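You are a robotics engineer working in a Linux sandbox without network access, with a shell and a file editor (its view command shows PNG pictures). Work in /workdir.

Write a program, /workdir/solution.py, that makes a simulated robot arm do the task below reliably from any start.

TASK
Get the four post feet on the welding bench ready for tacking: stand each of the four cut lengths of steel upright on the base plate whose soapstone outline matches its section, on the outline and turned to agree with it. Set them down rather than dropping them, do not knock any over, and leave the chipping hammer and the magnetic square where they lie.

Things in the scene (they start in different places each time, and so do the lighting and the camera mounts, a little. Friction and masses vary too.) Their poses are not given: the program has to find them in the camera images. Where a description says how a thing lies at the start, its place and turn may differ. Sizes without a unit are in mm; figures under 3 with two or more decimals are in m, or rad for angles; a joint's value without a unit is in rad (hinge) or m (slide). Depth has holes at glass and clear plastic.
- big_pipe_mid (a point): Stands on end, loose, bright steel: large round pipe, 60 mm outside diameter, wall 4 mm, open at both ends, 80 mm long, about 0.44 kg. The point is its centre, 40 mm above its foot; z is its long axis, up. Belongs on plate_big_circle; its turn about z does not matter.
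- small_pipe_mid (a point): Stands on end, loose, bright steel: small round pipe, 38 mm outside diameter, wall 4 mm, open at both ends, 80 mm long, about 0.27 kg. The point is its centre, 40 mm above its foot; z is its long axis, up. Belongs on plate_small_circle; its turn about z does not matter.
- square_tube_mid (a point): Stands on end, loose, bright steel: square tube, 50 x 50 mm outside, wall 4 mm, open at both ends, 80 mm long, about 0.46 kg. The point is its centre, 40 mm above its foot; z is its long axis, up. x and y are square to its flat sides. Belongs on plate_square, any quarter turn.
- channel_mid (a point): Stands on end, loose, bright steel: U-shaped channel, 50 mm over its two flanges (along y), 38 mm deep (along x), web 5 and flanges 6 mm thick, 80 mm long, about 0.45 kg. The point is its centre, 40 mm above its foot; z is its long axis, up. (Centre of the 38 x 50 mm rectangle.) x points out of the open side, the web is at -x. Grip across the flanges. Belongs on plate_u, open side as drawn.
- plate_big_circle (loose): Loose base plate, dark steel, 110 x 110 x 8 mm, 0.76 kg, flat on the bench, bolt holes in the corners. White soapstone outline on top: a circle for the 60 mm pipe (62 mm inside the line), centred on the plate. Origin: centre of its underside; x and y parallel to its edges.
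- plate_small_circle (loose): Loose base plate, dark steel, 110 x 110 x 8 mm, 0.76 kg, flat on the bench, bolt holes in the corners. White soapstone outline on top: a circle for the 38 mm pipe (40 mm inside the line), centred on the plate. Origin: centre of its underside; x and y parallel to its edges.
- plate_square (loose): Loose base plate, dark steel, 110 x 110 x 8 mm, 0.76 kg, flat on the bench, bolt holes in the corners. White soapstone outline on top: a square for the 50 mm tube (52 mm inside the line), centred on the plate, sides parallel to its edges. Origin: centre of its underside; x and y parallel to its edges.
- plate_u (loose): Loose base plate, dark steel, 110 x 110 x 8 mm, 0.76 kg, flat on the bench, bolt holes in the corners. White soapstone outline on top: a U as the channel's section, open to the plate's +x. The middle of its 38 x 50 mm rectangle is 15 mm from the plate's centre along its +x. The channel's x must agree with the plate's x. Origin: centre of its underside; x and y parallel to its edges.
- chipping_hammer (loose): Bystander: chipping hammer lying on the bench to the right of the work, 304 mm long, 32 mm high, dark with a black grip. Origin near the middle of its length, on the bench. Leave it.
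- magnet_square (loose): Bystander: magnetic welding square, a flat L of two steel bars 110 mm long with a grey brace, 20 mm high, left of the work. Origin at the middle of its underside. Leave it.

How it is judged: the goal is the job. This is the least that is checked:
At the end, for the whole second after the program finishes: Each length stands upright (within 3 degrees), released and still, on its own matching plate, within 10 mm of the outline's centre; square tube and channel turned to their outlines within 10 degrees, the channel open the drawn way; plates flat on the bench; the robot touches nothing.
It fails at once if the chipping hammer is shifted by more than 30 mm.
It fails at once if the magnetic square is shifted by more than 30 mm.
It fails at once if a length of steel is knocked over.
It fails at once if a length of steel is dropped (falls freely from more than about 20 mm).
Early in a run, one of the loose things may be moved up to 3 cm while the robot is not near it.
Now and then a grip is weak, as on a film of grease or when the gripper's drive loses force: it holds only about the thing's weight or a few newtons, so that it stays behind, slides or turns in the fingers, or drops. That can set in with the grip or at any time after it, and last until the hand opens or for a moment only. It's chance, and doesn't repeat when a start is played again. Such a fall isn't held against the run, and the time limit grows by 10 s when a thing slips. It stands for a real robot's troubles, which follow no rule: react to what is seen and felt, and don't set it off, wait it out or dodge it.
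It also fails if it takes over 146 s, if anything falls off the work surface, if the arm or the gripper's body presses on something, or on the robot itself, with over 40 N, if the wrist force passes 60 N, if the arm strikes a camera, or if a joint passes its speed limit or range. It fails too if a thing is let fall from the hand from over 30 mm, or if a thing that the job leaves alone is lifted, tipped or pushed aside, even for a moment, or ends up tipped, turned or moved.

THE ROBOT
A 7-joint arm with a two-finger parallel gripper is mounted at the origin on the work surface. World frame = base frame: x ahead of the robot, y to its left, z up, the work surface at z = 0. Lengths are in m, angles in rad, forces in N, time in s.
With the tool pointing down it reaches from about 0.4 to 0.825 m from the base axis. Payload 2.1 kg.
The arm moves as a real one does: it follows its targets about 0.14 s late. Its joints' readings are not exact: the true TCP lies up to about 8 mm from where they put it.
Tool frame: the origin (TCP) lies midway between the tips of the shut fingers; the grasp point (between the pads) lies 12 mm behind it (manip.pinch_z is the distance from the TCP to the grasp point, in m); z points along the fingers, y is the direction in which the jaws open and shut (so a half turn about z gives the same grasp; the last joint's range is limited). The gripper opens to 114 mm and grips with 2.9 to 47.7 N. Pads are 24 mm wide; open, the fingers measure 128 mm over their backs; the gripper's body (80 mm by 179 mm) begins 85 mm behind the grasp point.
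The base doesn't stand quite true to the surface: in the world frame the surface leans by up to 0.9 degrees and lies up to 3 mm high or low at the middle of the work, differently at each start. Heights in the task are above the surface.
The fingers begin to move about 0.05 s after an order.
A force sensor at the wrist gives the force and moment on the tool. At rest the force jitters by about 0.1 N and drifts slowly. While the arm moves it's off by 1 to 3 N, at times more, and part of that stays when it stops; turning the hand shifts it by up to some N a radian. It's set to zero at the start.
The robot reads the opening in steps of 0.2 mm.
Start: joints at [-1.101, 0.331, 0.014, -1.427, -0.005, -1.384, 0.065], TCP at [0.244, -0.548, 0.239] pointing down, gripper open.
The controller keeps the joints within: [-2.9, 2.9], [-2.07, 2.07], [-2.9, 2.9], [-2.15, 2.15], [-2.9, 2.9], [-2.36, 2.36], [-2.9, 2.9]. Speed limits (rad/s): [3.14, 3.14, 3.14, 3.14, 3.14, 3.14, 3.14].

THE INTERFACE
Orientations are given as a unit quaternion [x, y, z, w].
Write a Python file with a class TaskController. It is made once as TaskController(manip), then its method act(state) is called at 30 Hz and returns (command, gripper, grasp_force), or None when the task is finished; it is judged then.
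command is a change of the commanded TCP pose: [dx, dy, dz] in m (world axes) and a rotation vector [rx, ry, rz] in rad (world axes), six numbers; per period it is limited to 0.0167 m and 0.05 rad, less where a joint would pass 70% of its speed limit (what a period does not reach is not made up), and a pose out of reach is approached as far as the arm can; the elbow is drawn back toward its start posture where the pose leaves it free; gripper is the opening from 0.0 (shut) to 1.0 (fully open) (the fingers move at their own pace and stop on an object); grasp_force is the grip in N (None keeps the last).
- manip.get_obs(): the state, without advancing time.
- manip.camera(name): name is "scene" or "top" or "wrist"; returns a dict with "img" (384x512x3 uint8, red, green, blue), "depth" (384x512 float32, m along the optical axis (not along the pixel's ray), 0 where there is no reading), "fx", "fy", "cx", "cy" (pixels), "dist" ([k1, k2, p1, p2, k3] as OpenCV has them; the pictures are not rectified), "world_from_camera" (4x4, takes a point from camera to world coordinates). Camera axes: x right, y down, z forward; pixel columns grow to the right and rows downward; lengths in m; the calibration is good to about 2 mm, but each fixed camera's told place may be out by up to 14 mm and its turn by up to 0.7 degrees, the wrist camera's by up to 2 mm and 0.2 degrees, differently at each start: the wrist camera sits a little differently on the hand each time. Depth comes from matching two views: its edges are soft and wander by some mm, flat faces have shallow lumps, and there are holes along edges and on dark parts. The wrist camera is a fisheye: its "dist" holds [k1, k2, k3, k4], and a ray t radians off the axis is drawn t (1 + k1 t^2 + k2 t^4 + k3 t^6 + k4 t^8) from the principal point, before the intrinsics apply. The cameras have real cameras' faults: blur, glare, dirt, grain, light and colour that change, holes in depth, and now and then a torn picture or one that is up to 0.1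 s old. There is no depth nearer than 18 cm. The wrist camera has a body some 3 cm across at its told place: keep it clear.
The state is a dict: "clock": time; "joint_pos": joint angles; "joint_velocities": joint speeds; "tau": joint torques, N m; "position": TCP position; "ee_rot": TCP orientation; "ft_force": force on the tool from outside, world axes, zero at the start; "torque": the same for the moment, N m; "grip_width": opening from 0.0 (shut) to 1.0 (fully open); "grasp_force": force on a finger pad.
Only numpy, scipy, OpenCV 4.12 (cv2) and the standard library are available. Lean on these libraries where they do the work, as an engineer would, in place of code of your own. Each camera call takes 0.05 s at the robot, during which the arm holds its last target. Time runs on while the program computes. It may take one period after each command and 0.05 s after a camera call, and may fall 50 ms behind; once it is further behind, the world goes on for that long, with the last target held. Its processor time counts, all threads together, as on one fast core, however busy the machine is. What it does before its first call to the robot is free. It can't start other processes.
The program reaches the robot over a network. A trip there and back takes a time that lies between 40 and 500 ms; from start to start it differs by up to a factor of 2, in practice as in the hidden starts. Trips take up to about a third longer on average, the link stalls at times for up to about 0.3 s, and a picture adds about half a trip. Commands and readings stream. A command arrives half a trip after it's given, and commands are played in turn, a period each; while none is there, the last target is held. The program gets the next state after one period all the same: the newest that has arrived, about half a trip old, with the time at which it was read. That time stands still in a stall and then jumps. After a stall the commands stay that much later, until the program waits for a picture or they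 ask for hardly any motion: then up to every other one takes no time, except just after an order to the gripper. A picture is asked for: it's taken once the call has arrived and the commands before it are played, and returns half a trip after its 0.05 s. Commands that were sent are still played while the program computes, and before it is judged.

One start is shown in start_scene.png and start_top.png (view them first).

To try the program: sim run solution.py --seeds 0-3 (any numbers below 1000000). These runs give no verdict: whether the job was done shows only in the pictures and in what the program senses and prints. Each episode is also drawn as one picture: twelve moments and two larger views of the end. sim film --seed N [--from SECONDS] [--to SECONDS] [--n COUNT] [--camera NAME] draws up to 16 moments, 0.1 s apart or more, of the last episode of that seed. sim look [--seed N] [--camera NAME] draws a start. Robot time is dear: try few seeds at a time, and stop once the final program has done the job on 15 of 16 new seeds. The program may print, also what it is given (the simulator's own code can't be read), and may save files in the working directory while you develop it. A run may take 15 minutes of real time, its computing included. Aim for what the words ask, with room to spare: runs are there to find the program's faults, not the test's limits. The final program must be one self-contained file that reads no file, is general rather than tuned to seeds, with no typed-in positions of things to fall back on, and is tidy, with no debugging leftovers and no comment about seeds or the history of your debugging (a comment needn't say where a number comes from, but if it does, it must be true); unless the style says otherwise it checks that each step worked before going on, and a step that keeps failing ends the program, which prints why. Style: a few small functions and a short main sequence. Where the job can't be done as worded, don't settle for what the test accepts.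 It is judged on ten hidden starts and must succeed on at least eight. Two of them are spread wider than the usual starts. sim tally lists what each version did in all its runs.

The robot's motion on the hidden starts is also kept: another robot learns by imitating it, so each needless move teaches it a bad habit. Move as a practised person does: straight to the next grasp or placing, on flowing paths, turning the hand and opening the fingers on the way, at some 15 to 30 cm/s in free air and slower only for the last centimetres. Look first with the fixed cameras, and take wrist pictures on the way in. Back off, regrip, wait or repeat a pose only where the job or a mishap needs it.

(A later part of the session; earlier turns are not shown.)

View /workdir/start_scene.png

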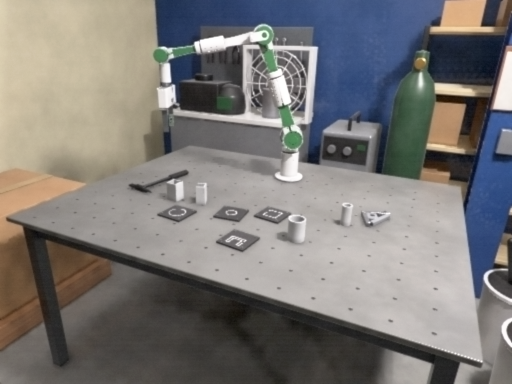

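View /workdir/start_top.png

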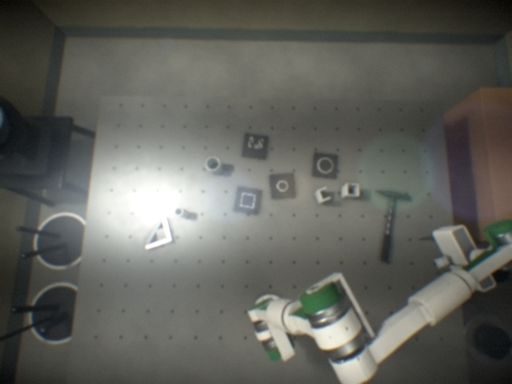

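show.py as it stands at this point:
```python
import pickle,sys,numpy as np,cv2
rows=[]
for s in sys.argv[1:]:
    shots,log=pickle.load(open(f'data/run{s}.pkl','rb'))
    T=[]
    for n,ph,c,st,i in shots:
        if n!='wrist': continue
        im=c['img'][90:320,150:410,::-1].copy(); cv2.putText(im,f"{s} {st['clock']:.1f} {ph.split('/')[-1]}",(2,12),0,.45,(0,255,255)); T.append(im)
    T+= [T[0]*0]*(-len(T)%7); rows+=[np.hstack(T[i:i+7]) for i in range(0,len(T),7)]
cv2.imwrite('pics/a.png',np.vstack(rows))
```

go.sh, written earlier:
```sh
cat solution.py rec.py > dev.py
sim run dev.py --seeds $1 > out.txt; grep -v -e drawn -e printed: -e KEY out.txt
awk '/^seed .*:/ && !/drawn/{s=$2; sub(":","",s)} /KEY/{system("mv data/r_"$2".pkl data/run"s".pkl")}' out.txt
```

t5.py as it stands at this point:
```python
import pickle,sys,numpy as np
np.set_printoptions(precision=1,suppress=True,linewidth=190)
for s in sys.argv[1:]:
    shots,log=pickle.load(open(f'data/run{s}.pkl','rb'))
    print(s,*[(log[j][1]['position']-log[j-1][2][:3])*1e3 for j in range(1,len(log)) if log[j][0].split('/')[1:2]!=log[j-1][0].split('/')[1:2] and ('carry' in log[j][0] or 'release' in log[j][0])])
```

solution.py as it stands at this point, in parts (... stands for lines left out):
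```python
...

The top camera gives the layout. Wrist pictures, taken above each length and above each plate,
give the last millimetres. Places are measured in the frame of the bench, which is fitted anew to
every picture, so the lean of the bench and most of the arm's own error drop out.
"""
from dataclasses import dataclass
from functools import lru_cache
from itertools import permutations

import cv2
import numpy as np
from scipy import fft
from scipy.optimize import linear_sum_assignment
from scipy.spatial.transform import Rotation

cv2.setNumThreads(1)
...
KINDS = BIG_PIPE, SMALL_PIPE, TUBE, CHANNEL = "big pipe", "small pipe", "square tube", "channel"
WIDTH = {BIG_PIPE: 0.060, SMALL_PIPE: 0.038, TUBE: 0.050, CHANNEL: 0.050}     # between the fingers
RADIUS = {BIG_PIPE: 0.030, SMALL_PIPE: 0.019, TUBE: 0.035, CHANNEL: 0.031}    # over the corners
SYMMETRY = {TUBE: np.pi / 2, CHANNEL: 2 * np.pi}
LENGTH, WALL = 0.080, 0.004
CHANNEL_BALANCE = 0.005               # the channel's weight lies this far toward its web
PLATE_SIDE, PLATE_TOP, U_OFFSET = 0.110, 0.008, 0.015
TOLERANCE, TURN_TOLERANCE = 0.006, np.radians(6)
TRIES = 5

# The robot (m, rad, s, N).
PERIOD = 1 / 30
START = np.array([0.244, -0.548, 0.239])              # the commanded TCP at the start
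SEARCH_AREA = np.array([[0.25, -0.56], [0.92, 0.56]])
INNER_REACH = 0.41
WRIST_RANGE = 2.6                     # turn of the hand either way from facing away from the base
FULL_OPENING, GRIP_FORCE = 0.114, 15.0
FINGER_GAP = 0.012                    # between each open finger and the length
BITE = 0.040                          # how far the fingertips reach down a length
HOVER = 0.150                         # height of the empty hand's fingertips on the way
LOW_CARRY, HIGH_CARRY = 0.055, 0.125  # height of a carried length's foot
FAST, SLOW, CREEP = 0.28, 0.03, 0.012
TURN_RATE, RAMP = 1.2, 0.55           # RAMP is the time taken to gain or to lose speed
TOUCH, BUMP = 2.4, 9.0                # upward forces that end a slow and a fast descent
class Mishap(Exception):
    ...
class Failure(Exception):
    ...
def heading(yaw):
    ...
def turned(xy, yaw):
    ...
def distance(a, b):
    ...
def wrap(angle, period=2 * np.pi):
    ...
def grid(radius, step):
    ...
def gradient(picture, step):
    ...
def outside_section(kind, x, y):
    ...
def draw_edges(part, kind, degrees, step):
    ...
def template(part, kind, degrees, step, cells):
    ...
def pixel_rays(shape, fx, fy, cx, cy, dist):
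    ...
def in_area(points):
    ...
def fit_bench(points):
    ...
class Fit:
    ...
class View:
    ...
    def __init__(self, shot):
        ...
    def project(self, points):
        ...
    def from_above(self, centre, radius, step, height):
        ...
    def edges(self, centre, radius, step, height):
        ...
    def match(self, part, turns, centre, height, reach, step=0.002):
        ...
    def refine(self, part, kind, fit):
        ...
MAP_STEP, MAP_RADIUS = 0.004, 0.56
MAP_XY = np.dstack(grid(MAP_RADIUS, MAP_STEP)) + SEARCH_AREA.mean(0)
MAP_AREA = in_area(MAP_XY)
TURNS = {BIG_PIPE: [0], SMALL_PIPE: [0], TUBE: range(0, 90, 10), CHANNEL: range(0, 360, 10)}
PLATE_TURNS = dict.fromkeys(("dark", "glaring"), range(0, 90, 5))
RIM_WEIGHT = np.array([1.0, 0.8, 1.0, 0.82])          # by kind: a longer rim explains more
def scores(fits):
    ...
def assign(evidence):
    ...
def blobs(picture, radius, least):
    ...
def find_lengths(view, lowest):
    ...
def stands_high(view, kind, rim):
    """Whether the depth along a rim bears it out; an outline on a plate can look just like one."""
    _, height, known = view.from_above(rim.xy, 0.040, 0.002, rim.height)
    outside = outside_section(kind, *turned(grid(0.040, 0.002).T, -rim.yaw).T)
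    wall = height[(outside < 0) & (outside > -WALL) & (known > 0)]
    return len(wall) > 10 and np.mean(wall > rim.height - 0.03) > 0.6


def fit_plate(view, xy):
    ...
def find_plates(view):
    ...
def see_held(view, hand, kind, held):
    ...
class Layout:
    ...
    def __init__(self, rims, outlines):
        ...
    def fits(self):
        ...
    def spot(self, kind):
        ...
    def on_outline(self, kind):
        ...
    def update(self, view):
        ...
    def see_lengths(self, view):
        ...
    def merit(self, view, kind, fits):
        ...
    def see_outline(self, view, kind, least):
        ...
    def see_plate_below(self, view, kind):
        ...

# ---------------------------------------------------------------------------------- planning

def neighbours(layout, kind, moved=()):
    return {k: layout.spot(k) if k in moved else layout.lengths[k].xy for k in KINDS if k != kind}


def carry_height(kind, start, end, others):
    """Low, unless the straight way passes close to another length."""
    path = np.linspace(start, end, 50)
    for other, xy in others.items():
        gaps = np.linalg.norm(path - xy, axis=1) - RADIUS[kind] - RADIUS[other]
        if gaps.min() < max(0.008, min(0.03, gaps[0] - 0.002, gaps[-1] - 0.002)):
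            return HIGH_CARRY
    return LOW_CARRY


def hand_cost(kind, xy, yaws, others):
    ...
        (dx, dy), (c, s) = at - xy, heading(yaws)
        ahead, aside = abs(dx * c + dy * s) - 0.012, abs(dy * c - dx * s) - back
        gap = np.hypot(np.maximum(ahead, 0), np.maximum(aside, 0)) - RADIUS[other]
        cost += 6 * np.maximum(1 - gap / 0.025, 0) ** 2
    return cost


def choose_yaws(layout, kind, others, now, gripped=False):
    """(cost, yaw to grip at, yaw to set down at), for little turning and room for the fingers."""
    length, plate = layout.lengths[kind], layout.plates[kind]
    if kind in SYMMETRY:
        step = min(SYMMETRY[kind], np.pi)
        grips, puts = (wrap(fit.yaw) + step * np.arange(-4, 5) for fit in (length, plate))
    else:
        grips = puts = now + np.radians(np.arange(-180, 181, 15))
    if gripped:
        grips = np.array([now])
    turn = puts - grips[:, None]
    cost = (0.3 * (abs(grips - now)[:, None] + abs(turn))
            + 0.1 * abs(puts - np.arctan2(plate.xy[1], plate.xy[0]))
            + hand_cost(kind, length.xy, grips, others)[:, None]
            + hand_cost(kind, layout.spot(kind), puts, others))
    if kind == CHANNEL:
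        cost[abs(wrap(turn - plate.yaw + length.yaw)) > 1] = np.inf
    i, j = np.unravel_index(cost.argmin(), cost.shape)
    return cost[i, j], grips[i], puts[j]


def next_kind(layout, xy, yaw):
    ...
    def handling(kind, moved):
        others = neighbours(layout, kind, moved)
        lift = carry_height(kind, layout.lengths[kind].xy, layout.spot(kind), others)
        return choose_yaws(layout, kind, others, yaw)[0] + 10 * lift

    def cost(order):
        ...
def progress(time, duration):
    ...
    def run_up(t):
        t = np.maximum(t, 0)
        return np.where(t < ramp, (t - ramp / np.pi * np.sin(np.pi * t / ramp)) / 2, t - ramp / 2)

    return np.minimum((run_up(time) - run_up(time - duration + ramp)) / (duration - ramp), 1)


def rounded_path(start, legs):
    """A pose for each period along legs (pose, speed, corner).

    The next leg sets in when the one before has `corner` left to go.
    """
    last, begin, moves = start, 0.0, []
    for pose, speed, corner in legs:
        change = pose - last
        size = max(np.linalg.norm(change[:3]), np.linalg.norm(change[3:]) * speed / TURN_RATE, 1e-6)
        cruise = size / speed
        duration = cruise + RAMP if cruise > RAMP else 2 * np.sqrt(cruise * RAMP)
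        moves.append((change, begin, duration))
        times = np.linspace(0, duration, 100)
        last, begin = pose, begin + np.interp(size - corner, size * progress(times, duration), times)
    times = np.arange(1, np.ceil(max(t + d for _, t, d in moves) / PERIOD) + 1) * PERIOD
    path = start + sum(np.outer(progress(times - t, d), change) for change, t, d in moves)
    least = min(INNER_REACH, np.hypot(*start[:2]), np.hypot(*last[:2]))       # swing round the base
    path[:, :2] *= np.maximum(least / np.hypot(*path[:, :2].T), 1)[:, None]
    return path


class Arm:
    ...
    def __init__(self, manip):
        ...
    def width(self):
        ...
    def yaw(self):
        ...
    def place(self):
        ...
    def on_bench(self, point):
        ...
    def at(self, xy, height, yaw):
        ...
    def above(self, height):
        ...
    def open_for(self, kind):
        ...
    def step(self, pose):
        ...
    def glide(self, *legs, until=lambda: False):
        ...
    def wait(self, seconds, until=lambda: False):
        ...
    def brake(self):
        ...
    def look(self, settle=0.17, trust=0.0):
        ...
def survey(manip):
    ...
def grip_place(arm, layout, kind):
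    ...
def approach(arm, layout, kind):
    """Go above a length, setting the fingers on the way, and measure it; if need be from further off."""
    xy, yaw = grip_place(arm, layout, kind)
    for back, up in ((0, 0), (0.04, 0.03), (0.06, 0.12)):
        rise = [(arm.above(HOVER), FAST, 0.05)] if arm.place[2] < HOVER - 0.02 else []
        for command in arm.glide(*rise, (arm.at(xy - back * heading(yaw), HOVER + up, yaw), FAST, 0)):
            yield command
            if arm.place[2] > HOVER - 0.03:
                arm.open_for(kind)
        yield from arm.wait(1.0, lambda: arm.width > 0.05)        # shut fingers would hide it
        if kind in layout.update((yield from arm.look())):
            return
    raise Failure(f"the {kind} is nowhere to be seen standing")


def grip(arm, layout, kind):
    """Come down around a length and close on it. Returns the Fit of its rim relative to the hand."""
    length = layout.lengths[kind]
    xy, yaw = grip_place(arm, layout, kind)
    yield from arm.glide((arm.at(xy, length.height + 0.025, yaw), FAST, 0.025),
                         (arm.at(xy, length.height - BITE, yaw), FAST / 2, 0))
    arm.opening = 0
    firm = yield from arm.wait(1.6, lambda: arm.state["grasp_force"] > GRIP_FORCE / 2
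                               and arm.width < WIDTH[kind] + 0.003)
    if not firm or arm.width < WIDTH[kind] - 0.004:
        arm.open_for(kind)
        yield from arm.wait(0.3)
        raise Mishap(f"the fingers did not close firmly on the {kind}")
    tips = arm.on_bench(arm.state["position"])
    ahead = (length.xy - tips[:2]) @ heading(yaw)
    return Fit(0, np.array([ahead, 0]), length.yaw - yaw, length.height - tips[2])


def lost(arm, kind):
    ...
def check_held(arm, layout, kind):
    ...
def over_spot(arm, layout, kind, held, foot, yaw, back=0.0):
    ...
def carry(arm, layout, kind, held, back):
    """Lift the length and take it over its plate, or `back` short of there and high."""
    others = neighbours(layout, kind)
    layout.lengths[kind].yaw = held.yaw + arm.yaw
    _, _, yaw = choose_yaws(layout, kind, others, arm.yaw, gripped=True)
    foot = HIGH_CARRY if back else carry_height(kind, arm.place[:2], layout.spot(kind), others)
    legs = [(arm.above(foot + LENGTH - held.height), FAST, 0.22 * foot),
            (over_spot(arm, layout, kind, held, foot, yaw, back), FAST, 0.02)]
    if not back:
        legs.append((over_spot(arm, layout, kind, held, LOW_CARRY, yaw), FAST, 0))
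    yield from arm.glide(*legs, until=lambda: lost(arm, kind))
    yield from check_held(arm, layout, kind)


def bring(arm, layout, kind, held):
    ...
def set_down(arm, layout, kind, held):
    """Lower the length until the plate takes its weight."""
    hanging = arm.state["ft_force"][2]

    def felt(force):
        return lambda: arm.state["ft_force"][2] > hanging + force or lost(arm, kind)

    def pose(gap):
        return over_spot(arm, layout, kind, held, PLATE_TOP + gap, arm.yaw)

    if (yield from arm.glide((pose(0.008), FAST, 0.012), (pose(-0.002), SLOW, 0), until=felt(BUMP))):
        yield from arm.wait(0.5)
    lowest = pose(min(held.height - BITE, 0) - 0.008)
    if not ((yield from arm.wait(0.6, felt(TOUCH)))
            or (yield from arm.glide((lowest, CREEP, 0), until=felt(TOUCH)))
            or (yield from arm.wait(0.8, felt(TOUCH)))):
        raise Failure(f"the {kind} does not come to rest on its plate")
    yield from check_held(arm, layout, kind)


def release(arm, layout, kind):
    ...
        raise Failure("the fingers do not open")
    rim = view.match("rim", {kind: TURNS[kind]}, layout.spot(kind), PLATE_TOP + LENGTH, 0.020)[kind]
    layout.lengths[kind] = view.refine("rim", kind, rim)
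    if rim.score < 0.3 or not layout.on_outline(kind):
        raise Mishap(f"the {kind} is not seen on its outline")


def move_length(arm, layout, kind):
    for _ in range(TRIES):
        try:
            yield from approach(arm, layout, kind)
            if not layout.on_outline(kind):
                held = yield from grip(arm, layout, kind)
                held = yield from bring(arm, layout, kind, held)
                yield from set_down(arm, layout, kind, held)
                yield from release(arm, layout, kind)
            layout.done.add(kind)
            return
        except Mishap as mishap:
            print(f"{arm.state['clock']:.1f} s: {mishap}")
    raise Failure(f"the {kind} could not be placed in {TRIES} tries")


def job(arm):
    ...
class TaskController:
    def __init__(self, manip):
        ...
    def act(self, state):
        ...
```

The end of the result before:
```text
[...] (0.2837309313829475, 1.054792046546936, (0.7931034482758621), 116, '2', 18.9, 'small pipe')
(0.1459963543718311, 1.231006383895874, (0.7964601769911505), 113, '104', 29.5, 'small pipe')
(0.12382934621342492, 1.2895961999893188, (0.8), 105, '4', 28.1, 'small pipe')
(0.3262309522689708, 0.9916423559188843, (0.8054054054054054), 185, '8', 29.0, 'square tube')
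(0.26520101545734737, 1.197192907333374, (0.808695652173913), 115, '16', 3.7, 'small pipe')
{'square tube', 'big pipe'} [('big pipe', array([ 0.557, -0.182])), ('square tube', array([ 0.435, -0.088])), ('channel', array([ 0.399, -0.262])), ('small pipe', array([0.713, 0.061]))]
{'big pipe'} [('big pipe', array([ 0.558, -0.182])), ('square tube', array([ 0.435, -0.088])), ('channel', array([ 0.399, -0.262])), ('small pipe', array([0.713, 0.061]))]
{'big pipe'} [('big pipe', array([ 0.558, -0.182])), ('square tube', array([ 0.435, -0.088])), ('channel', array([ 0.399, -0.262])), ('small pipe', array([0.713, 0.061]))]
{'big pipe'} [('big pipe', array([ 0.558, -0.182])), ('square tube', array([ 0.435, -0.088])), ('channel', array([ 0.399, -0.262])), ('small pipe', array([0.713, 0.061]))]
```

```bash
cd /workdir; sed -i 's/rim.height - 0.03) > 0.6/rim.height - 0.03) > 0.4/' solution.py
cat > inj1.py <<'E'

_sv=survey
def survey(m):
    L=_sv(m)
    L.plates[BIG_PIPE],L.plates[TUBE]=L.plates[TUBE],L.plates[BIG_PIPE]; L.plates[CHANNEL].yaw+=np.pi/2
    for f in L.lengths.values(): f.xy=f.xy+[.03,-.035]
    return L
_so=Layout.see_outline
Layout.see_outline=lambda s,v,k,least:_so(s,v,k,least if least<.6 else 9)
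E
cat > inj2.py <<'E'

_T2=TaskController
class TaskController(_T2):
    n=0; last=-99; k=0
    def act(s,st):
        r=_T2.act(s,st)
        if r is None: return r
        s.n = s.n+1 if 'carry' in s.log[-1][0] and np.hypot(*r[0][:2])>.004 else 0
        if s.n==8 and st['clock']>s.last+14 and s.k<3: s.last=st['clock']; s.k+=1; s.left=5; print('INJECT drop',s.last,s.arm.place)
        if getattr(s,'left',0)>0: s.left-=1; r=(r[0],.7,r[2])
        return r
E
sed 's/rec.py >/rec.py $2 >/' go.sh > g2; mv g2 go.sh; sh go.sh 103 inj1.py; sh go.sh 200-202 inj2.py
```

```text
seed 103: ran (44.46 s, 0.15 s of it while the program computed)
  peaks (forces smoothed over 0.04 s; joint_speed as a share of its limit): {'wrist_N': 11.28, 'joint_speed': 0.55}
      square tube held 0.80 [-0.  0.] 41->35
          placed 0.86 plate 0.74 miss 1.0 tw 0 t 11.5
      big pipe held 0.58 [-0.  0.] 40->38
          placed 0.86 plate 0.80 miss 1.4 tw 0 t 20.6
      small pipe held 0.65 [-1.  -0.2] 40->40
          placed 0.89 plate 0.94 miss 2.0 tw 0 t 29.4
      channel held 0.87 [-0.4  0.9] 40->40
          placed 0.93 plate 0.75 miss 0.0 tw 0 t 42.0
    all four lengths stand on their outlines
1 run
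seed 200: ran (59.36 s, 0.22 s of it while the program computed)
  peaks (forces smoothed over 0.04 s; joint_speed as a share of its limit): {'wrist_N': 14.59, 'joint_speed': 0.48}
    INJECT drop 6.7 [0.5680428  0.00145531 0.09394166]
    7.5 s: the channel slipped out of the fingers
      channel held 0.66 [0.6 1.9] 40->40
          placed 0.89 plate 0.71 miss 2.8 tw -1 t 16.9
    INJECT drop 22.1 [ 0.64828325 -0.11770103  0.09493176]
    22.9 s: the big pipe slipped out of the fingers
      big pipe held 0.82 [-0.4  2.2] 40->36
          placed 0.73 plate 0.71 miss 1.0 tw 0 t 31.9
    INJECT drop 37.2333 [0.47579684 0.2206317  0.09458794]
    38.0 s: the square tube slipped out of the fingers
      square tube held 0.55 [0. 2.] 40->40
          placed 0.87 plate 0.59 miss 0.0 tw 0 t 47.5
      small pipe held 0.74 [0. 2.] 40->40
          placed 0.79 plate 0.56 miss 1.0 tw 0 t 57.0
    all four lengths stand on their outlines
seed 201: ran (26.7 s, 0.27 s of it while the program computed)
  peaks (forces smoothed over 0.04 s; joint_speed as a share of its limit): {'wrist_N': 5.42, 'joint_speed': 0.3}
    INJECT drop 5.6917 [ 0.48121373 -0.33118533  0.09466875]
    7.4 s: the square tube slipped out of the fingers
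      square tube held 0.00 [0. 0.] 40->40
          placed 0.70 plate 0.58 miss 2.2 tw -1 t 14.8
    INJECT drop 20.25 [ 0.47685128 -0.12921731  0.164909  ]
    21.1 s: the small pipe slipped out of the fingers
    giving up: the small pipe is nowhere to be seen standing
seed 202: stopped at 31.30 s: the force at the wrist passed 60 N (31.3 s, 0.18 s of it while the program computed)
  peaks (forces smoothed over 0.04 s; joint_speed as a share of its limit): {'wrist_N': 60.05, 'joint_speed': 0.32}
    INJECT drop 5.1917 [ 0.45393734 -0.28565041  0.09458997]
    6.0 s: the small pipe slipped out of the fingers
      small pipe held 0.89 [-0.1  2.2] 40->40
          placed 0.91 plate 0.50 miss 1.0 tw 0 t 13.2
      square tube held 0.83 [-1.  2.] 40->40
          placed 0.93 plate 0.57 miss 1.0 tw -1 t 21.0
    INJECT drop 26.75 [0.47259986 0.16746816 0.16477009]
    27.5 s: the channel slipped out of the fingers
3 run
```

```bash
cd /workdir; python3 show.py 201; cp pics/a.png pics/b.png; sim film --seed 202 --from 26.5 --to 31.3 --n 16 --camera wrist; ls -t pics | head -5
```

View /workdir/pics/b.png

```text
picture: /workdir/pics/part_0_202.png
part_0_202.png
b.png
a.png
film_51_202.png
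film_51_201.png
```

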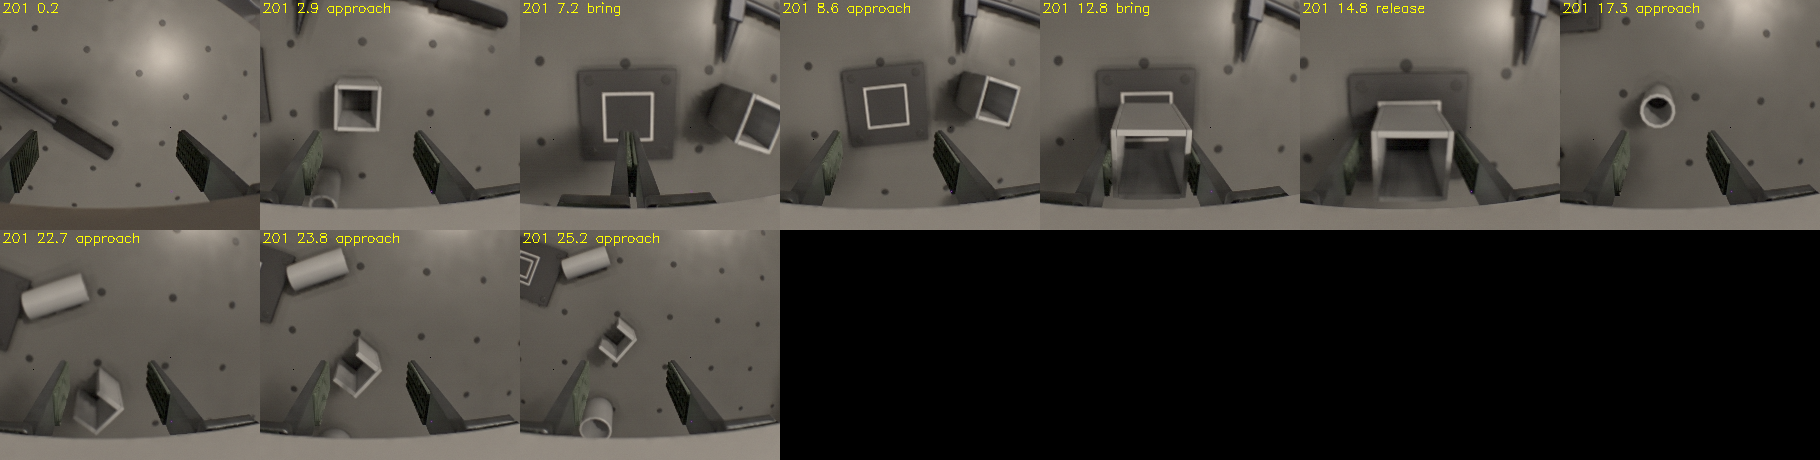

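View /workdir/pics/part_0_202.png

```bash
cd /workdir; python3 - <<'E'
import pickle,glob,numpy as np
n=h=0
for f in sorted(glob.glob('data/run1??.pkl')+glob.glob('data/run1?.pkl')):
    shots,log=pickle.load(open(f,'rb')); z=[];prev=False
    for l in log:
        c='carry' in l[0]
        if c and not prev: z.append(0)
        if c: z[-1]=max(z[-1],l[4][2])
        prev=c
    print(f,[round(x*1e3) for x in z])
E
```

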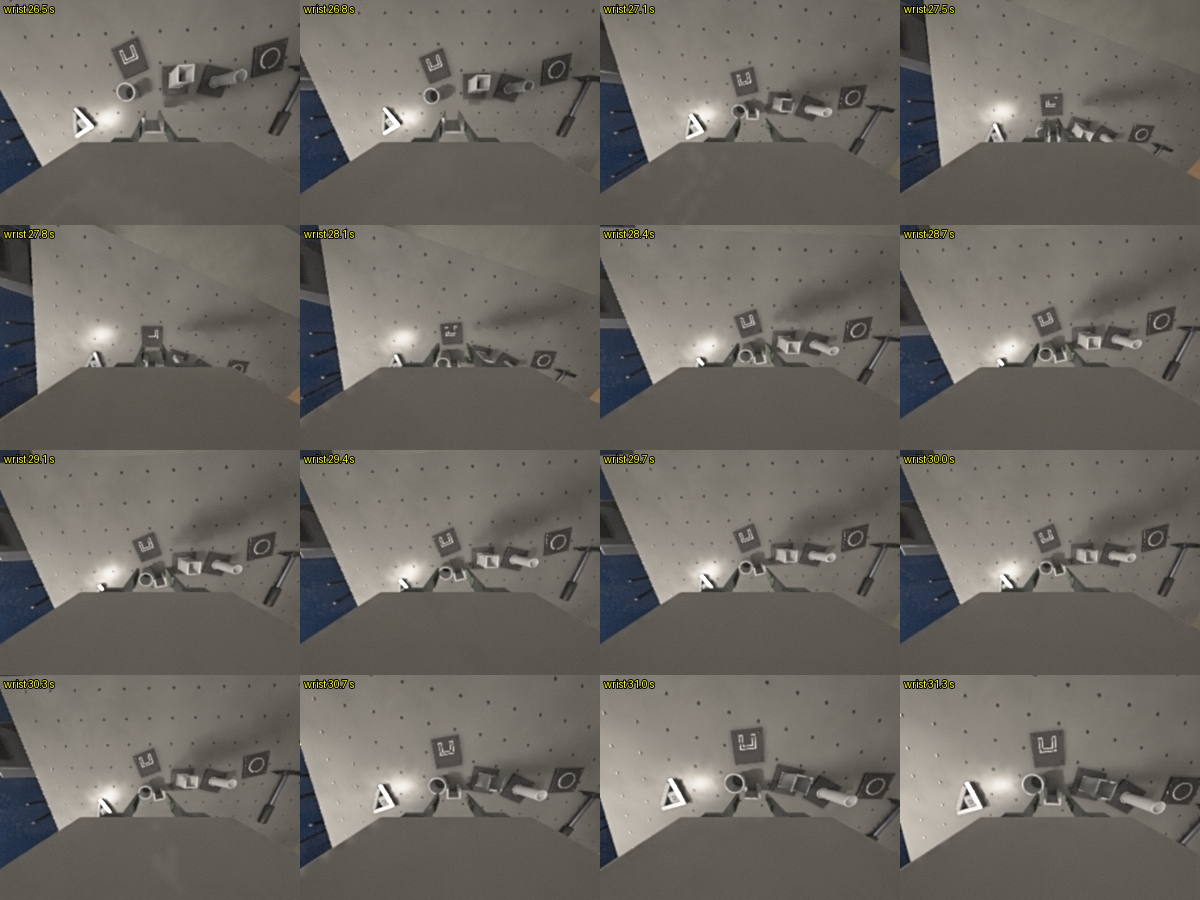

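```text
data/run10.pkl [95, 95, 165, 95]
data/run100.pkl [94, 95, 95, 95]
data/run101.pkl [164, 95, 95, 95]
data/run102.pkl [94, 95, 95, 95]
data/run103.pkl [94, 94, 95, 95, 165, 95]
data/run104.pkl [94, 95, 95, 95, 95, 165]
data/run105.pkl [94, 95, 167, 165, 165]
data/run106.pkl [94, 95, 95, 95]
data/run107.pkl [94, 94, 165, 95, 95]
data/run11.pkl [95, 165, 95, 95]
data/run12.pkl [165, 95, 95, 95, 95, 165, 95]
data/run13.pkl [165, 95, 95, 95]
data/run14.pkl [165, 156, 165, 95, 95]
data/run15.pkl [95, 95, 95, 165]
data/run16.pkl [95, 165, 95, 165]
data/run17.pkl [165, 95, 95, 95]
data/run18.pkl [95, 95, 165, 165, 95]
```

```bash
cd /workdir; python3 - <<'E'
s=open('solution.py').read()
def rep(a,b):
    global s
    assert s.count(a)==1,(a,s.count(a)); s=s.replace(a,b)
a=s.index("def carry_height("); b=s.index("def choose_yaws(")
s=s[:a]+'''def bulge(share, change, bow):
    """Sideways offsets that bend a move into an arc, `bow` to its left at the middle."""
    left = np.array([-change[1], change[0]]) / (np.hypot(*change[:2]) + 1e-9)
    return np.outer(4 * bow * share * (1 - share), left)


def route(kind, start, end, others):
    """(height of the foot, bow): the flattest low arc that clears the other lengths, or over them."""
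    share = np.linspace(0, 1, 50)
    for bow in sorted(np.arange(-12, 13) * 0.01, key=abs):
        path = np.linspace(start, end, len(share)) + bulge(share, end - start, bow)
        gaps = [np.linalg.norm(path - xy, axis=1) - RADIUS[kind] - RADIUS[k] for k, xy in others.items()]
        clear = all(gap.min() > max(0.008, min(0.03, gap[0] - 0.002, gap[-1] - 0.002)) for gap in gaps)
        reach = np.hypot(*path.T)
        handy = abs(bow) < 0.35 * distance(start, end) and INNER_REACH < reach.min() < reach.max() < OUTER_REACH
        if clear and (handy or bow == 0):
            return LOW_CARRY, bow
    return HIGH_CARRY, 0.0


def finger_room(kind, xy, yaws, others):
    """The least gap between an open finger and another length, for each yaw."""
    back, (c, s), gaps = WIDTH[kind] / 2 + FINGER_GAP + 0.015, heading(yaws), []
    for other, at in others.items():
        dx, dy = at - xy
        ahead, aside = abs(dx * c + dy * s) - 0.012, abs(dy * c - dx * s) - back
        gaps.append(np.hypot(np.maximum(ahead, 0), np.maximum(aside, 0)) - RADIUS[other])
    return np.min(gaps, axis=0)


def hand_cost(kind, xy, yaws, others):
    """A penalty on yaws that leave the fingers little room or bring the wrist near its stop."""
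    crowding = np.maximum(1 - finger_room(kind, xy, yaws, others) / 0.025, 0)
    return 6 * crowding ** 2 + 100 * (abs(yaws - np.arctan2(xy[1], xy[0])) > WRIST_RANGE)


'''+s[b:]
rep('''        lift = carry_height(kind, layout.lengths[kind].xy, layout.spot(kind), others)
        return choose_yaws(layout, kind, others, yaw)[0] + 10 * lift''','''        foot, bow = route(kind, layout.lengths[kind].xy, layout.spot(kind), others)
        return choose_yaws(layout, kind, others, yaw)[0] + 20 * foot + 4 * abs(bow)''')
rep("INNER_REACH = 0.41","INNER_REACH, OUTER_REACH = 0.41, 0.80")
a=s.index("def rounded_path("); b=s.index("    least = min(INNER")
s=s[:a]+'''class Leg(NamedTuple):
    pose: np.ndarray
    corner: float = 0.0               # the next leg sets in when this much of the way is left
    speed: float = FAST
    bow: float = 0.0


def rounded_path(start, legs):
    """A pose for each period along overlapping legs."""
    last, begin, moves = start, 0.0, []
    for pose, corner, speed, bow in legs:
        change = pose - last
        size = max(np.hypot(np.linalg.norm(change[:3]), 2.5 * bow),
                   np.linalg.norm(change[3:]) * speed / TURN_RATE, 1e-6)
        cruise = size / speed
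        duration = cruise + RAMP if cruise > RAMP else 2 * np.sqrt(cruise * RAMP)
        moves.append((change, bow, begin, duration))
        times = np.linspace(0, duration, 100)
        last, begin = pose, begin + np.interp(size - corner, size * progress(times, duration), times)
    times = np.arange(1, np.ceil(max(t + d for *_, t, d in moves) / PERIOD) + 1) * PERIOD
    path = np.tile(start, (len(times), 1))
    for change, bow, begin, duration in moves:
        share = progress(times - begin, duration)
        path += np.outer(share, change)
        path[:, :2] += bulge(share, change, bow)
'''+s[b:]
rep("from itertools import permutations\n","from itertools import permutations\nfrom typing import NamedTuple\n")
rep("[(arm.above(HOVER), FAST, 0.05)]","[Leg(arm.above(HOVER), corner=0.05)]")
rep("(arm.at(xy - back * heading(yaw), HOVER + up, yaw), FAST, 0)","Leg(arm.at(xy - back * heading(yaw), HOVER + up, yaw))")
rep("((arm.at(xy, length.height + 0.025, yaw), FAST, 0.025),","(Leg(arm.at(xy, length.height + 0.025, yaw), corner=0.025),")
rep("(arm.at(xy, length.height - BITE, yaw), FAST / 2, 0))","Leg(arm.at(xy, length.height - BITE, yaw), speed=FAST / 2))")
a=s.index("    foot = HIGH_CARRY if back"); b=s.index("    yield from arm.glide(*legs, until")
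s=s[:a]+'''    foot, bow = (HIGH_CARRY, 0.0) if back else route(kind, arm.place[:2], layout.spot(kind), others)
    legs = [Leg(arm.above(foot + LENGTH - held.height), corner=0.22 * foot),
            Leg(over_spot(arm, layout, kind, held, foot, yaw, back), corner=0.02, bow=bow)]
    if not back:
        legs.append(Leg(over_spot(arm, layout, kind, held, LOW_CARRY, yaw)))
'''+s[b:]
rep("    if (yield from arm.glide((pose(0.008), FAST, 0.012), (pose(-0.002), SLOW, 0), until=felt(BUMP))):","    descent = Leg(pose(0.008), corner=0.012), Leg(pose(-0.002), speed=SLOW)\n    if (yield from arm.glide(*descent, until=felt(BUMP))):")
rep("(lowest, CREEP, 0)","Leg(lowest, speed=CREEP)")
a=s.index("def move_length("); b=s.index("class TaskController")
s=s[:a]+'''def hemmed_in(arm, layout, kind):
    return finger_room(kind, *grip_place(arm, layout, kind), neighbours(layout, kind)) < -0.005


def move_length(arm, layout, kind):
    """Put a length on its outline, unless a neighbour must go first."""
    for _ in range(TRIES):
        try:
            yield from approach(arm, layout, kind)
            if not layout.on_outline(kind):
                if hemmed_in(arm, layout, kind):
                    print(f"{arm.state['clock']:.1f} s: there is no room for the fingers at the {kind}")
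                    return
                held = yield from grip(arm, layout, kind)
                held = yield from bring(arm, layout, kind, held)
                yield from set_down(arm, layout, kind, held)
                yield from release(arm, layout, kind)
            layout.done.add(kind)
            return
        except Mishap as mishap:
            print(f"{arm.state['clock']:.1f} s: {mishap}")
    raise Failure(f"the {kind} could not be placed in {TRIES} tries")


def job(arm):
    layout = survey(arm.manip)
    for _ in range(2 * len(KINDS)):
        yield from move_length(arm, layout, next_kind(layout, arm.place[:2], arm.yaw))
        if len(layout.done) == len(KINDS):
            yield from arm.glide(Leg(arm.above(HOVER)))
            print("all four lengths stand on their outlines")
            return
    raise Failure("not placed: " + ", ".join(kind for kind in KINDS if kind not in layout.done))


'''+s[b:]
open('solution.py','w').write(s)
E
cat > t10.py <<'E'
from solution import *
import pickle,glob,time
shots=[pickle.load(open(f,'rb'))['top'] for f in sorted(glob.glob('data/seed*.pkl'))]+[pickle.load(open(f,'rb'))[0][1][2] for f in sorted(glob.glob('data/run[12]0?.pkl'))]
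R=[];T=[]
for c in shots:
    v=View(c); L=Layout(list(find_lengths(v,.05)),find_plates(v)); xy,yaw=START[:2],-1.15; o=[]
    while len(L.done)<4:
        t=time.time(); k=next_kind(L,xy,yaw); T.append(time.time()-t); n=neighbours(L,k); f,b=route(k,L.lengths[k].xy,L.spot(k),n); _,g,p=choose_yaws(L,k,n,yaw)
        o.append(f"{'H' if f>.1 else round(b*100)}({np.degrees(g-yaw):.0f},{np.degrees(p-g):.0f};{finger_room(k,L.lengths[k].xy,g,n)*1e3:.0f})"); R.append(f>.1); yaw=p; xy=L.spot(k); L.lengths[k].xy=xy; L.done.add(k)
    print(*o)
print(np.mean(R),max(T),np.mean(T))
E
python3 t10.py
```

```text
10(0,0;86) -6(106,-60;63) 0(10,-5;225) -2(0,0;75)
0(0,0;151) 9(106,-55;142) 0(0,0;111) 0(25,0;117)
0(66,25;96) -9(0,0;153) -1(-15,-25;64) 0(0,0;176)
-1(0,0;280) 0(76,0;148) 0(30,-30;87) 0(0,0;75)
-6(0,0;85) -1(-34,20;66) 0(0,0;127) 0(80,35;115)
0(16,-25;245) 0(115,-45;62) 0(0,0;73) 10(0,0;135)
0(116,-60;181) 0(0,0;93) 0(30,-15;134) -4(0,0;52)
-8(6,85;168) 0(0,0;153) 0(0,0;224) 0(-5,-15;231)
1(16,50;99) 0(0,0;91) -1(0,0;61) 0(-70,100;45)
0(0,0;323) -1(76,-5;81) 0(5,25;86) 5(0,0;144)
0(56,20;100) 0(0,0;173) -1(0,0;39) 0(0,-10;92)
6(26,50;136) 5(0,0;34) 0(30,-75;92) 0(0,0;237)
3(96,-60;95) 0(50,-5;65) -8(0,0;106) 0(0,0;79)
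-6(126,-60;13) 0(-10,0;139) 0(0,0;153) 4(0,0;56)
0(-14,-10;188) -2(0,0;111) 0(80,10;61) -9(0,0;91)
0(0,0;112) 2(0,0;167) 0(106,-65;55) 0(5,30;89)
0(0,0;60) 0(0,0;127) 0(106,-55;87) 0(45,-5;243)
0(86,-30;69) 0(0,25;107) 0(0,0;80) 0(0,0;87)
8(26,25;55) 0(5,-10;54) 0(0,0;86) 0(0,0;126)
0(86,-10;174) 0(0,0;38) 0(-40,10;60) 4(0,0;97)
0(0,0;176) 0(0,0;103) 0(46,20;180) 9(-10,-5;172)
H(96,-30;52) 0(0,0;24) 0(-10,15;65) 0(0,0;57)
0(26,35;101) -9(0,0;45) 0(45,0;33) 0(20,-55;378)
-1(0,0;86) -3(-4,-30;107) 0(0,0;110) -8(70,10;138)
5(0,0;87) 0(0,0;83) 0(76,20;76) -1(-10,-30;115)
0(56,20;103) 0(-10,20;186) -7(0,0;26) 11(0,0;59)
0(46,30;185) 0(0,0;54) 0(-70,65;188) 0(0,0;130)
0(126,-65;58) 0(-45,0;35) 0(0,0;255) 0(20,40;57)
0(16,65;106) 0(0,0;245) 0(35,-50;128) 0(0,0;187)
0(-24,5;97) -7(0,0;134) 0(0,0;116) 0(45,20;255)
0.008333333333333333 0.025634050369262695 0.005483841896057129
```

```bash
cd /workdir; python3 - <<'E'
s=open('solution.py').read()
def rep(a,b):
    global s
    assert s.count(a)==1,(a,s.count(a)); s=s.replace(a,b)
rep("min(0.03, gap[0]","min(0.035, gap[0]")
rep("    return 6 * crowding ** 2 + 100 * (abs(yaws - np.arctan2(xy[1], xy[0])) > WRIST_RANGE)","    strain = np.maximum(abs(yaws - np.arctan2(xy[1], xy[0])) - WRIST_RANGE, 0)\n    return 6 * crowding ** 2 + 200 * strain")
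open('solution.py','w').write(s)
E
sh go.sh 201-203 inj2.py; sh go.sh 204-205
cat > plot.py <<'E'
import pickle,sys,numpy as np,cv2
rows=[]
for s in sys.argv[1:]:
    shots,log=pickle.load(open(f'data/run{s}.pkl','rb')); P=np.array([l[1]['position'] for l in log]); t=np.array([l[1]['clock'] for l in log])
    im=np.full((420,1800,3),255,'u1'); k=np.r_[True,np.diff(t)>0]; P,t=P[k],t[k]
    cv2.polylines(im,[np.c_[300-P[:,1]*500,500-P[:,0]*500].astype('i4')],0,(0,0,0))
    v=np.linalg.norm(np.gradient(P,t,axis=0),axis=1)
    cv2.polylines(im,[np.c_[620+t*27,400-v*600].astype('i4')],0,(0,0,255)); cv2.polylines(im,[np.c_[620+t*27,200-P[:,2]*750].astype('i4')],0,(255,0,0)); cv2.line(im,(620,220),(1800,220),(200,200,200))
    rows.append(im)
cv2.imwrite('pics/a.png',np.vstack(rows))
E
python3 plot.py 204 205
```

View /workdir/pics/a.png

```text
seed 201: ran (54.77 s, 0.24 s of it while the program computed)
  peaks (forces smoothed over 0.04 s; joint_speed as a share of its limit): {'wrist_N': 6.72, 'joint_speed': 0.44}
    INJECT drop 5.6917 [ 0.4812238  -0.33182867  0.09469   ]
    7.4 s: the square tube slipped out of the fingers
      square tube held 0.00 [0. 0.] 40->40
          placed 0.68 plate 0.56 miss 2.0 tw -1 t 14.7
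    INJECT drop 19.9333 [ 0.50054416 -0.14189641  0.09453892]
    20.8 s: the small pipe slipped out of the fingers
      small pipe held 0.57 [0. 1.] 40->40
          placed 0.93 plate 0.50 miss 1.4 tw 0 t 30.1
    INJECT drop 35.0917 [0.49180463 0.25429435 0.09499672]
    35.9 s: the big pipe slipped out of the fingers
      big pipe held 0.68 [0.1 2. ] 40->38
          placed 0.93 plate 0.75 miss 1.4 tw 0 t 43.5
      channel held 0.89 [-0.7  1.9] 40->40
          placed 0.89 plate 0.78 miss 1.0 tw -2 t 52.2
    all four lengths stand on their outlines
seed 202: ran (56.68 s, 0.38 s of it while the program computed)
  peaks (forces smoothed over 0.04 s; joint_speed as a share of its limit): {'wrist_N': 10.07, 'joint_speed': 0.24}
    INJECT drop 6.725 [0.47573185 0.12811773 0.09395491]
    7.5 s: the channel slipped out of the fingers
      channel held 0.68 [-1.2  2.6] 40->40
          placed 0.87 plate 0.69 miss 0.0 tw 0 t 15.9
      big pipe held 0.60 [-1.2  2.6] 40->40
          placed 0.82 plate 0.73 miss 0.0 tw 0 t 25.0
    INJECT drop 29.6833 [ 0.44989397 -0.28639589  0.095182  ]
    30.5 s: the small pipe slipped out of the fingers
      small pipe held 0.50 [-0.5  4.4] 40->40
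          placed 0.65 plate 0.62 miss 1.4 tw 0 t 40.4
    INJECT drop 45.1083 [ 0.65085509 -0.05988974  0.09537056]
    45.9 s: the square tube slipped out of the fingers
      square tube held 0.64 [-1.9  3.1] 40->40
          placed 0.80 plate 0.60 miss 0.0 tw -1 t 53.0
    all four lengths stand on their outlines
seed 203: ran (25.72 s, 0.4 s of it while the program computed)
  peaks (forces smoothed over 0.04 s; joint_speed as a share of its limit): {'wrist_N': 9.17, 'joint_speed': 0.28}
    INJECT drop 5.55 [ 0.47263716 -0.35905957  0.09394484]
    6.3 s: the channel slipped out of the fingers
      channel held 0.90 [-0.4  1.4] 40->40
          placed 0.95 plate 0.79 miss 1.0 tw -1 t 15.1
    INJECT drop 19.8 [0.61134313 0.14959538 0.09476407]
    20.9 s: the big pipe slipped out of the fingers
    giving up: the big pipe is nowhere to be seen standing
3 run
seed 204: ran (39.13 s, 0.28 s of it while the program computed)
  peaks (forces smoothed over 0.04 s; joint_speed as a share of its limit): {'wrist_N': 7.16, 'joint_speed': 0.25}
      square tube held 0.50 [-0.7  2.9] 41->41
          placed 0.68 plate 0.59 miss 1.0 tw 0 t 8.3
      channel held 0.73 [-0.8  2.1] 40->40
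          placed 0.93 plate 0.73 miss 0.0 tw -1 t 18.8
      big pipe held 0.78 [-0.8  2.1] 40->40
          placed 0.90 plate 0.75 miss 0.0 tw 0 t 27.0
      small pipe held 0.60 [-0.8  2.1] 40->40
          placed 0.90 plate 0.58 miss 1.0 tw 0 t 36.7
    all four lengths stand on their outlines
seed 205: ran (40.66 s, 0.32 s of it while the program computed)
  peaks (forces smoothed over 0.04 s; joint_speed as a share of its limit): {'wrist_N': 8.1, 'joint_speed': 0.73}
    5.8 s: the big pipe slipped out of the fingers
      big pipe held 0.52 [-1.5  4. ] 40->40
          placed 0.66 plate 0.71 miss 2.2 tw 0 t 13.9
      square tube held 0.50 [-0.1  2.2] 40->40
          placed 0.75 plate 0.56 miss 1.4 tw -1 t 22.1
      small pipe held 0.60 [-0.1  2.2] 40->38
          placed 0.89 plate 0.57 miss 0.0 tw 0 t 30.7
      channel held 0.82 [0.6 3.1] 40->40
          placed 0.91 plate 0.78 miss 0.0 tw -1 t 38.3
    all four lengths stand on their outlines
2 run
```

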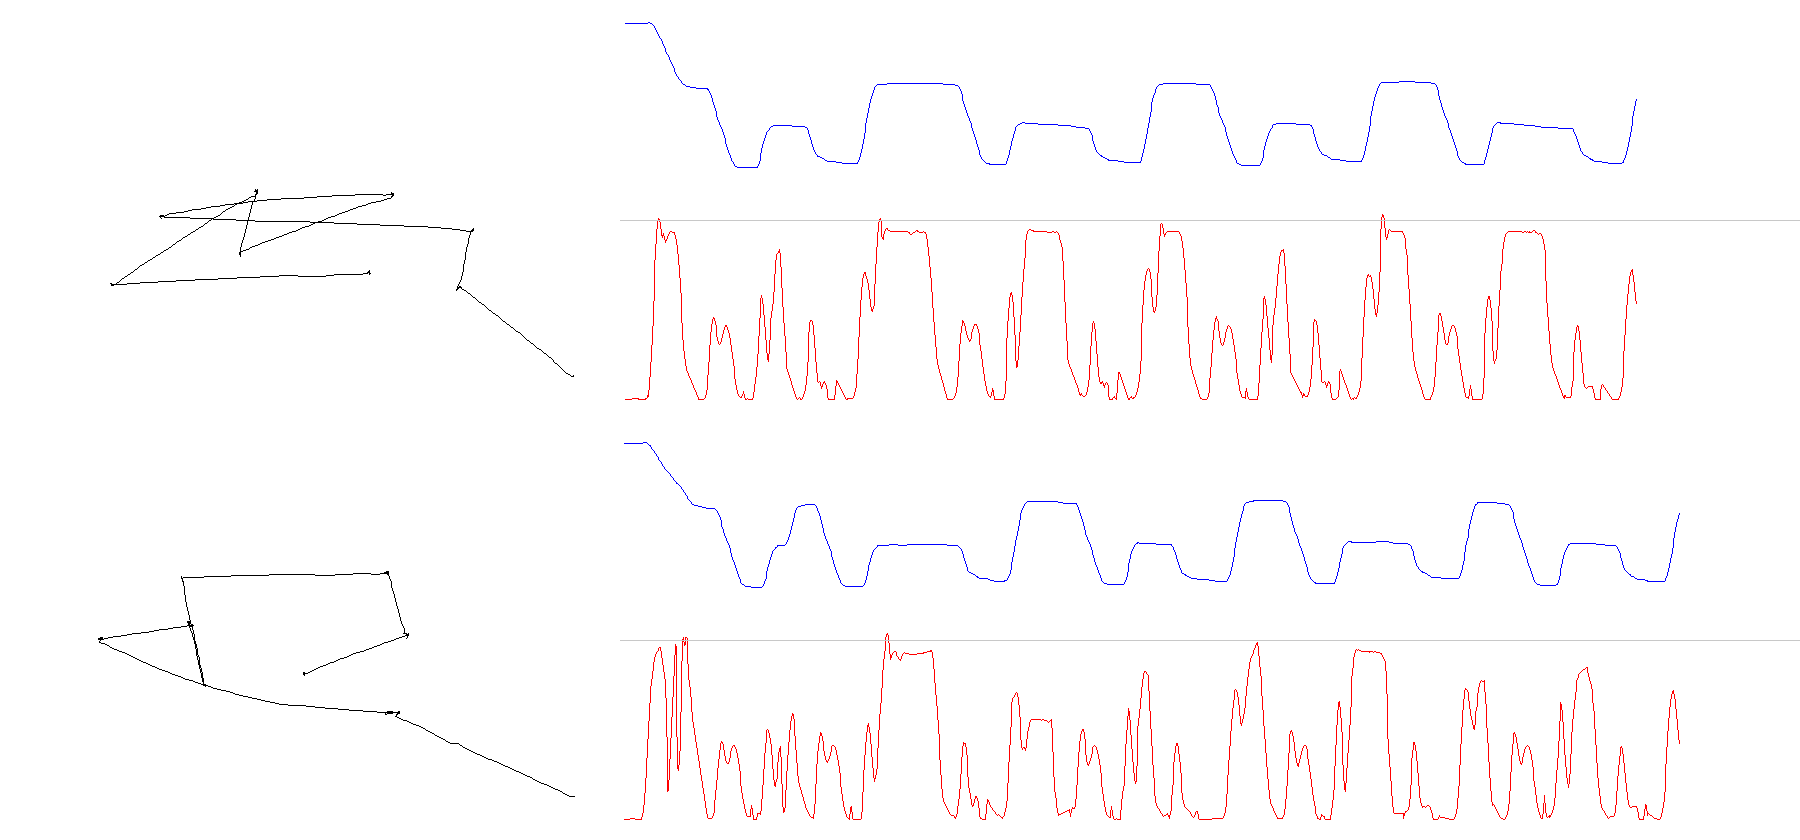

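```bash
cd /workdir; python3 show.py 203; python3 - <<'E'
import pickle,numpy as np
np.set_printoptions(precision=2,suppress=True,linewidth=190)
shots,log=pickle.load(open(f'/workdir/data/run205.pkl','rb'))
for l in log:
    s=l[1]
    if 5<s['clock']<6 or abs(s['joint_velocities']).max()>1.6: print(round(s['clock'],2),l[0][12:],s['joint_velocities'],round(s['grip_width']*114,1),round(s['grasp_force'],1),s['ft_force'],s['position']*1e3)
E
```

View /workdir/pics/a.png

```text
5.01 bring/carry/glide/step [ 0.04  0.   -0.05  0.    0.02  0.01 -0.01] 60.7 15.0 [ 0.05 -0.24  2.96] [ 413.48 -197.75   43.85]
5.04 bring/carry/glide/step [ 0.04  0.   -0.05  0.    0.01  0.   -0.  ] 60.7 15.0 [ 0.05 -0.33  3.55] [ 413.46 -197.73   43.83]
5.08 bring/carry/glide/step [ 0.04  0.01 -0.05 -0.    0.04  0.03  0.  ] 60.7 15.0 [ 0.02 -0.23  2.14] [ 413.48 -197.72   43.8 ]
5.11 bring/carry/glide/step [ 0.04  0.02 -0.04 -0.    0.03  0.03 -0.01] 60.4 15.0 [0.12 0.19 0.29] [ 413.57 -197.56   43.57]
5.14 bring/carry/glide/step [ 0.05  0.01 -0.04 -0.    0.01  0.03  0.09] 58.7 15.1 [-0.19  0.13 -0.46] [ 413.75 -197.48   43.38]
5.18 bring/carry/glide/step [ 0.07  0.01 -0.06  0.01 -0.08  0.02  0.7 ] 58.5 15.0 [-0.04  0.64 -0.91] [ 414.39 -197.57   43.39]
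5.21 bring/carry/glide/step [ 0.04 -0.   -0.04  0.02  0.06 -0.02 -0.26] 58.5 15.0 [ 0.45  0.56 -1.22] [ 414.57 -197.55   43.51]
5.24 bring/carry/glide/step [ 0.04 -0.   -0.04  0.05  0.02 -0.09 -0.06] 58.5 15.0 [ 0.41  0.13 -1.16] [ 414.6  -197.5    43.93]
5.28 bring/carry/glide/step [ 0.04 -0.05 -0.04  0.06  0.02 -0.16  0.  ] 58.5 15.0 [ 0.69  0.38 -1.83] [ 414.47 -197.18   45.14]
5.31 bring/carry/glide/step [ 0.05 -0.09 -0.04  0.08  0.01 -0.2   0.  ] 58.5 15.0 [ 1.52  0.36 -2.88] [ 414.3  -197.03   46.55]
5.35 bring/carry/glide/step [ 0.04 -0.14 -0.04  0.11  0.01 -0.26 -0.03] 58.5 15.0 [ 0.62  0.64 -1.94] [ 414.22 -196.93   50.13]
5.38 bring/carry/glide/step [ 0.04 -0.17 -0.05  0.12  0.01 -0.29 -0.02] 58.5 15.0 [ 0.85  0.79 -2.42] [ 414.22 -197.03   52.91]
5.41 bring/carry/glide/step [ 0.04 -0.19 -0.05  0.14  0.01 -0.32 -0.02] 58.5 15.0 [ 0.26  0.5  -2.95] [ 414.27 -197.2    57.26]
5.44 bring/carry/glide/step [ 0.03 -0.21 -0.05  0.15  0.01 -0.34 -0.01] 58.5 15.0 [-0.16  0.26 -1.78] [ 414.32 -197.43   62.09]
5.47 bring/carry/glide/step [ 0.03 -0.21 -0.05  0.15  0.01 -0.36 -0.01] 58.5 15.0 [-0.11  0.04 -1.35] [ 414.34 -197.63   67.13]
5.51 bring/carry/glide/step [ 0.03 -0.2  -0.05  0.16  0.01 -0.38 -0.01] 58.5 15.0 [-0.01 -0.64  0.23] [ 414.14 -197.73   72.15]
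5.54 bring/carry/glide/step [ 0.04 -0.19 -0.04  0.15  0.   -0.33 -0.01] 58.4 15.0 [-0.07 -0.52 -0.03] [ 414.05 -197.74   77.03]
5.58 bring/carry/glide/step [ 0.04 -0.17 -0.04  0.14  0.01 -0.3  -0.01] 58.0 14.9 [-0.3  -0.08 -1.06] [ 414.   -197.75   81.56]
5.61 bring/carry/check_held/brake/step [ 0.05 -0.16 -0.03  0.13 -0.06 -0.18  0.05] 49.9 0.0 [-0.04 -0.55  0.3 ] [ 414.85 -197.89   85.78]
5.64 bring/carry/check_held/brake/step [ 0.05 -0.14 -0.03  0.09 -0.01 -0.22  0.03] 40.8 0.0 [1.03 0.32 0.86] [ 415.37 -197.8    89.49]
5.67 bring/carry/check_held/brake/step [ 0.05 -0.12 -0.02  0.05  0.02 -0.16  0.02] 31.9 0.0 [0.52 0.12 0.8 ] [ 415.25 -197.33   92.28]
5.71 bring/carry/check_held/brake/step [ 0.05 -0.1  -0.01  0.01  0.   -0.11  0.08] 22.8 0.0 [-0.08 -0.19  1.11] [ 414.98 -196.54   94.28]
5.74 bring/carry/check_held/brake/step [ 0.12 -0.09 -0.07  0.   -0.   -0.1   0.13] 13.8 0.0 [-0.1  -0.12 -0.26] [ 414.52 -195.52   95.69]
5.78 approach [ 0.15 -0.1  -0.06 -0.    0.02 -0.08  0.16] 6.7 0.0 [-0.18 -0.69  0.32] [ 414.27 -194.24   97.12]
5.82 approach [ 0.17 -0.1  -0.03 -0.06  0.01  0.05  0.19] 7.3 0.0 [ 0.44 -0.74 -0.11] [ 414.72 -192.     98.62]
5.84 approach [ 0.17 -0.09  0.   -0.07 -0.01 -0.03  0.21] 9.4 0.0 [ 1.41 -1.6   0.11] [ 415.08 -190.24   99.09]
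5.88 approach [ 0.17 -0.08  0.06 -0.09 -0.01 -0.02  0.18] 14.2 0.0 [ 0.53 -0.27  0.66] [ 414.88 -186.06   99.38]
5.91 approach [ 0.16 -0.07  0.09 -0.08  0.   -0.04  0.16] 17.2 0.0 [ 0.88 -0.8   1.23] [ 414.85 -183.23   99.37]
5.94 approach [ 0.13 -0.05  0.14 -0.07  0.   -0.07  0.12] 21.6 0.0 [ 0.4  -1.46  1.21] [ 414.93 -179.11   99.27]
5.98 approach [ 0.14 -0.04  0.06 -0.05  0.13 -0.03 -0.1 ] 27.0 0.0 [-0.11  0.62  0.28] [ 415.28 -174.09   99.05]
35.78 bring/carry/glide/step [ 0.55 -0.21 -0.12 -0.3   0.02  0.09  1.62] 50.4 14.9 [ 1.84 -0.3  -3.09] [525.73 -91.75 101.97]
35.82 bring/carry/glide/step [ 0.53 -0.21 -0.1  -0.29  0.02  0.08  1.62] 50.4 14.9 [-0.46  0.42 -1.65] [522.9  -83.77 101.92]
35.84 bring/carry/glide/step [ 0.53 -0.21 -0.1  -0.29  0.03  0.09  1.63] 50.4 14.9 [ 0.57  0.57 -3.12] [520.8  -77.79 101.88]
35.88 bring/carry/glide/step [ 0.52 -0.2  -0.1  -0.28 -0.    0.08  1.66] 50.4 14.9 [ 0.03  0.21 -1.96] [517.93 -70.2  101.84]
```

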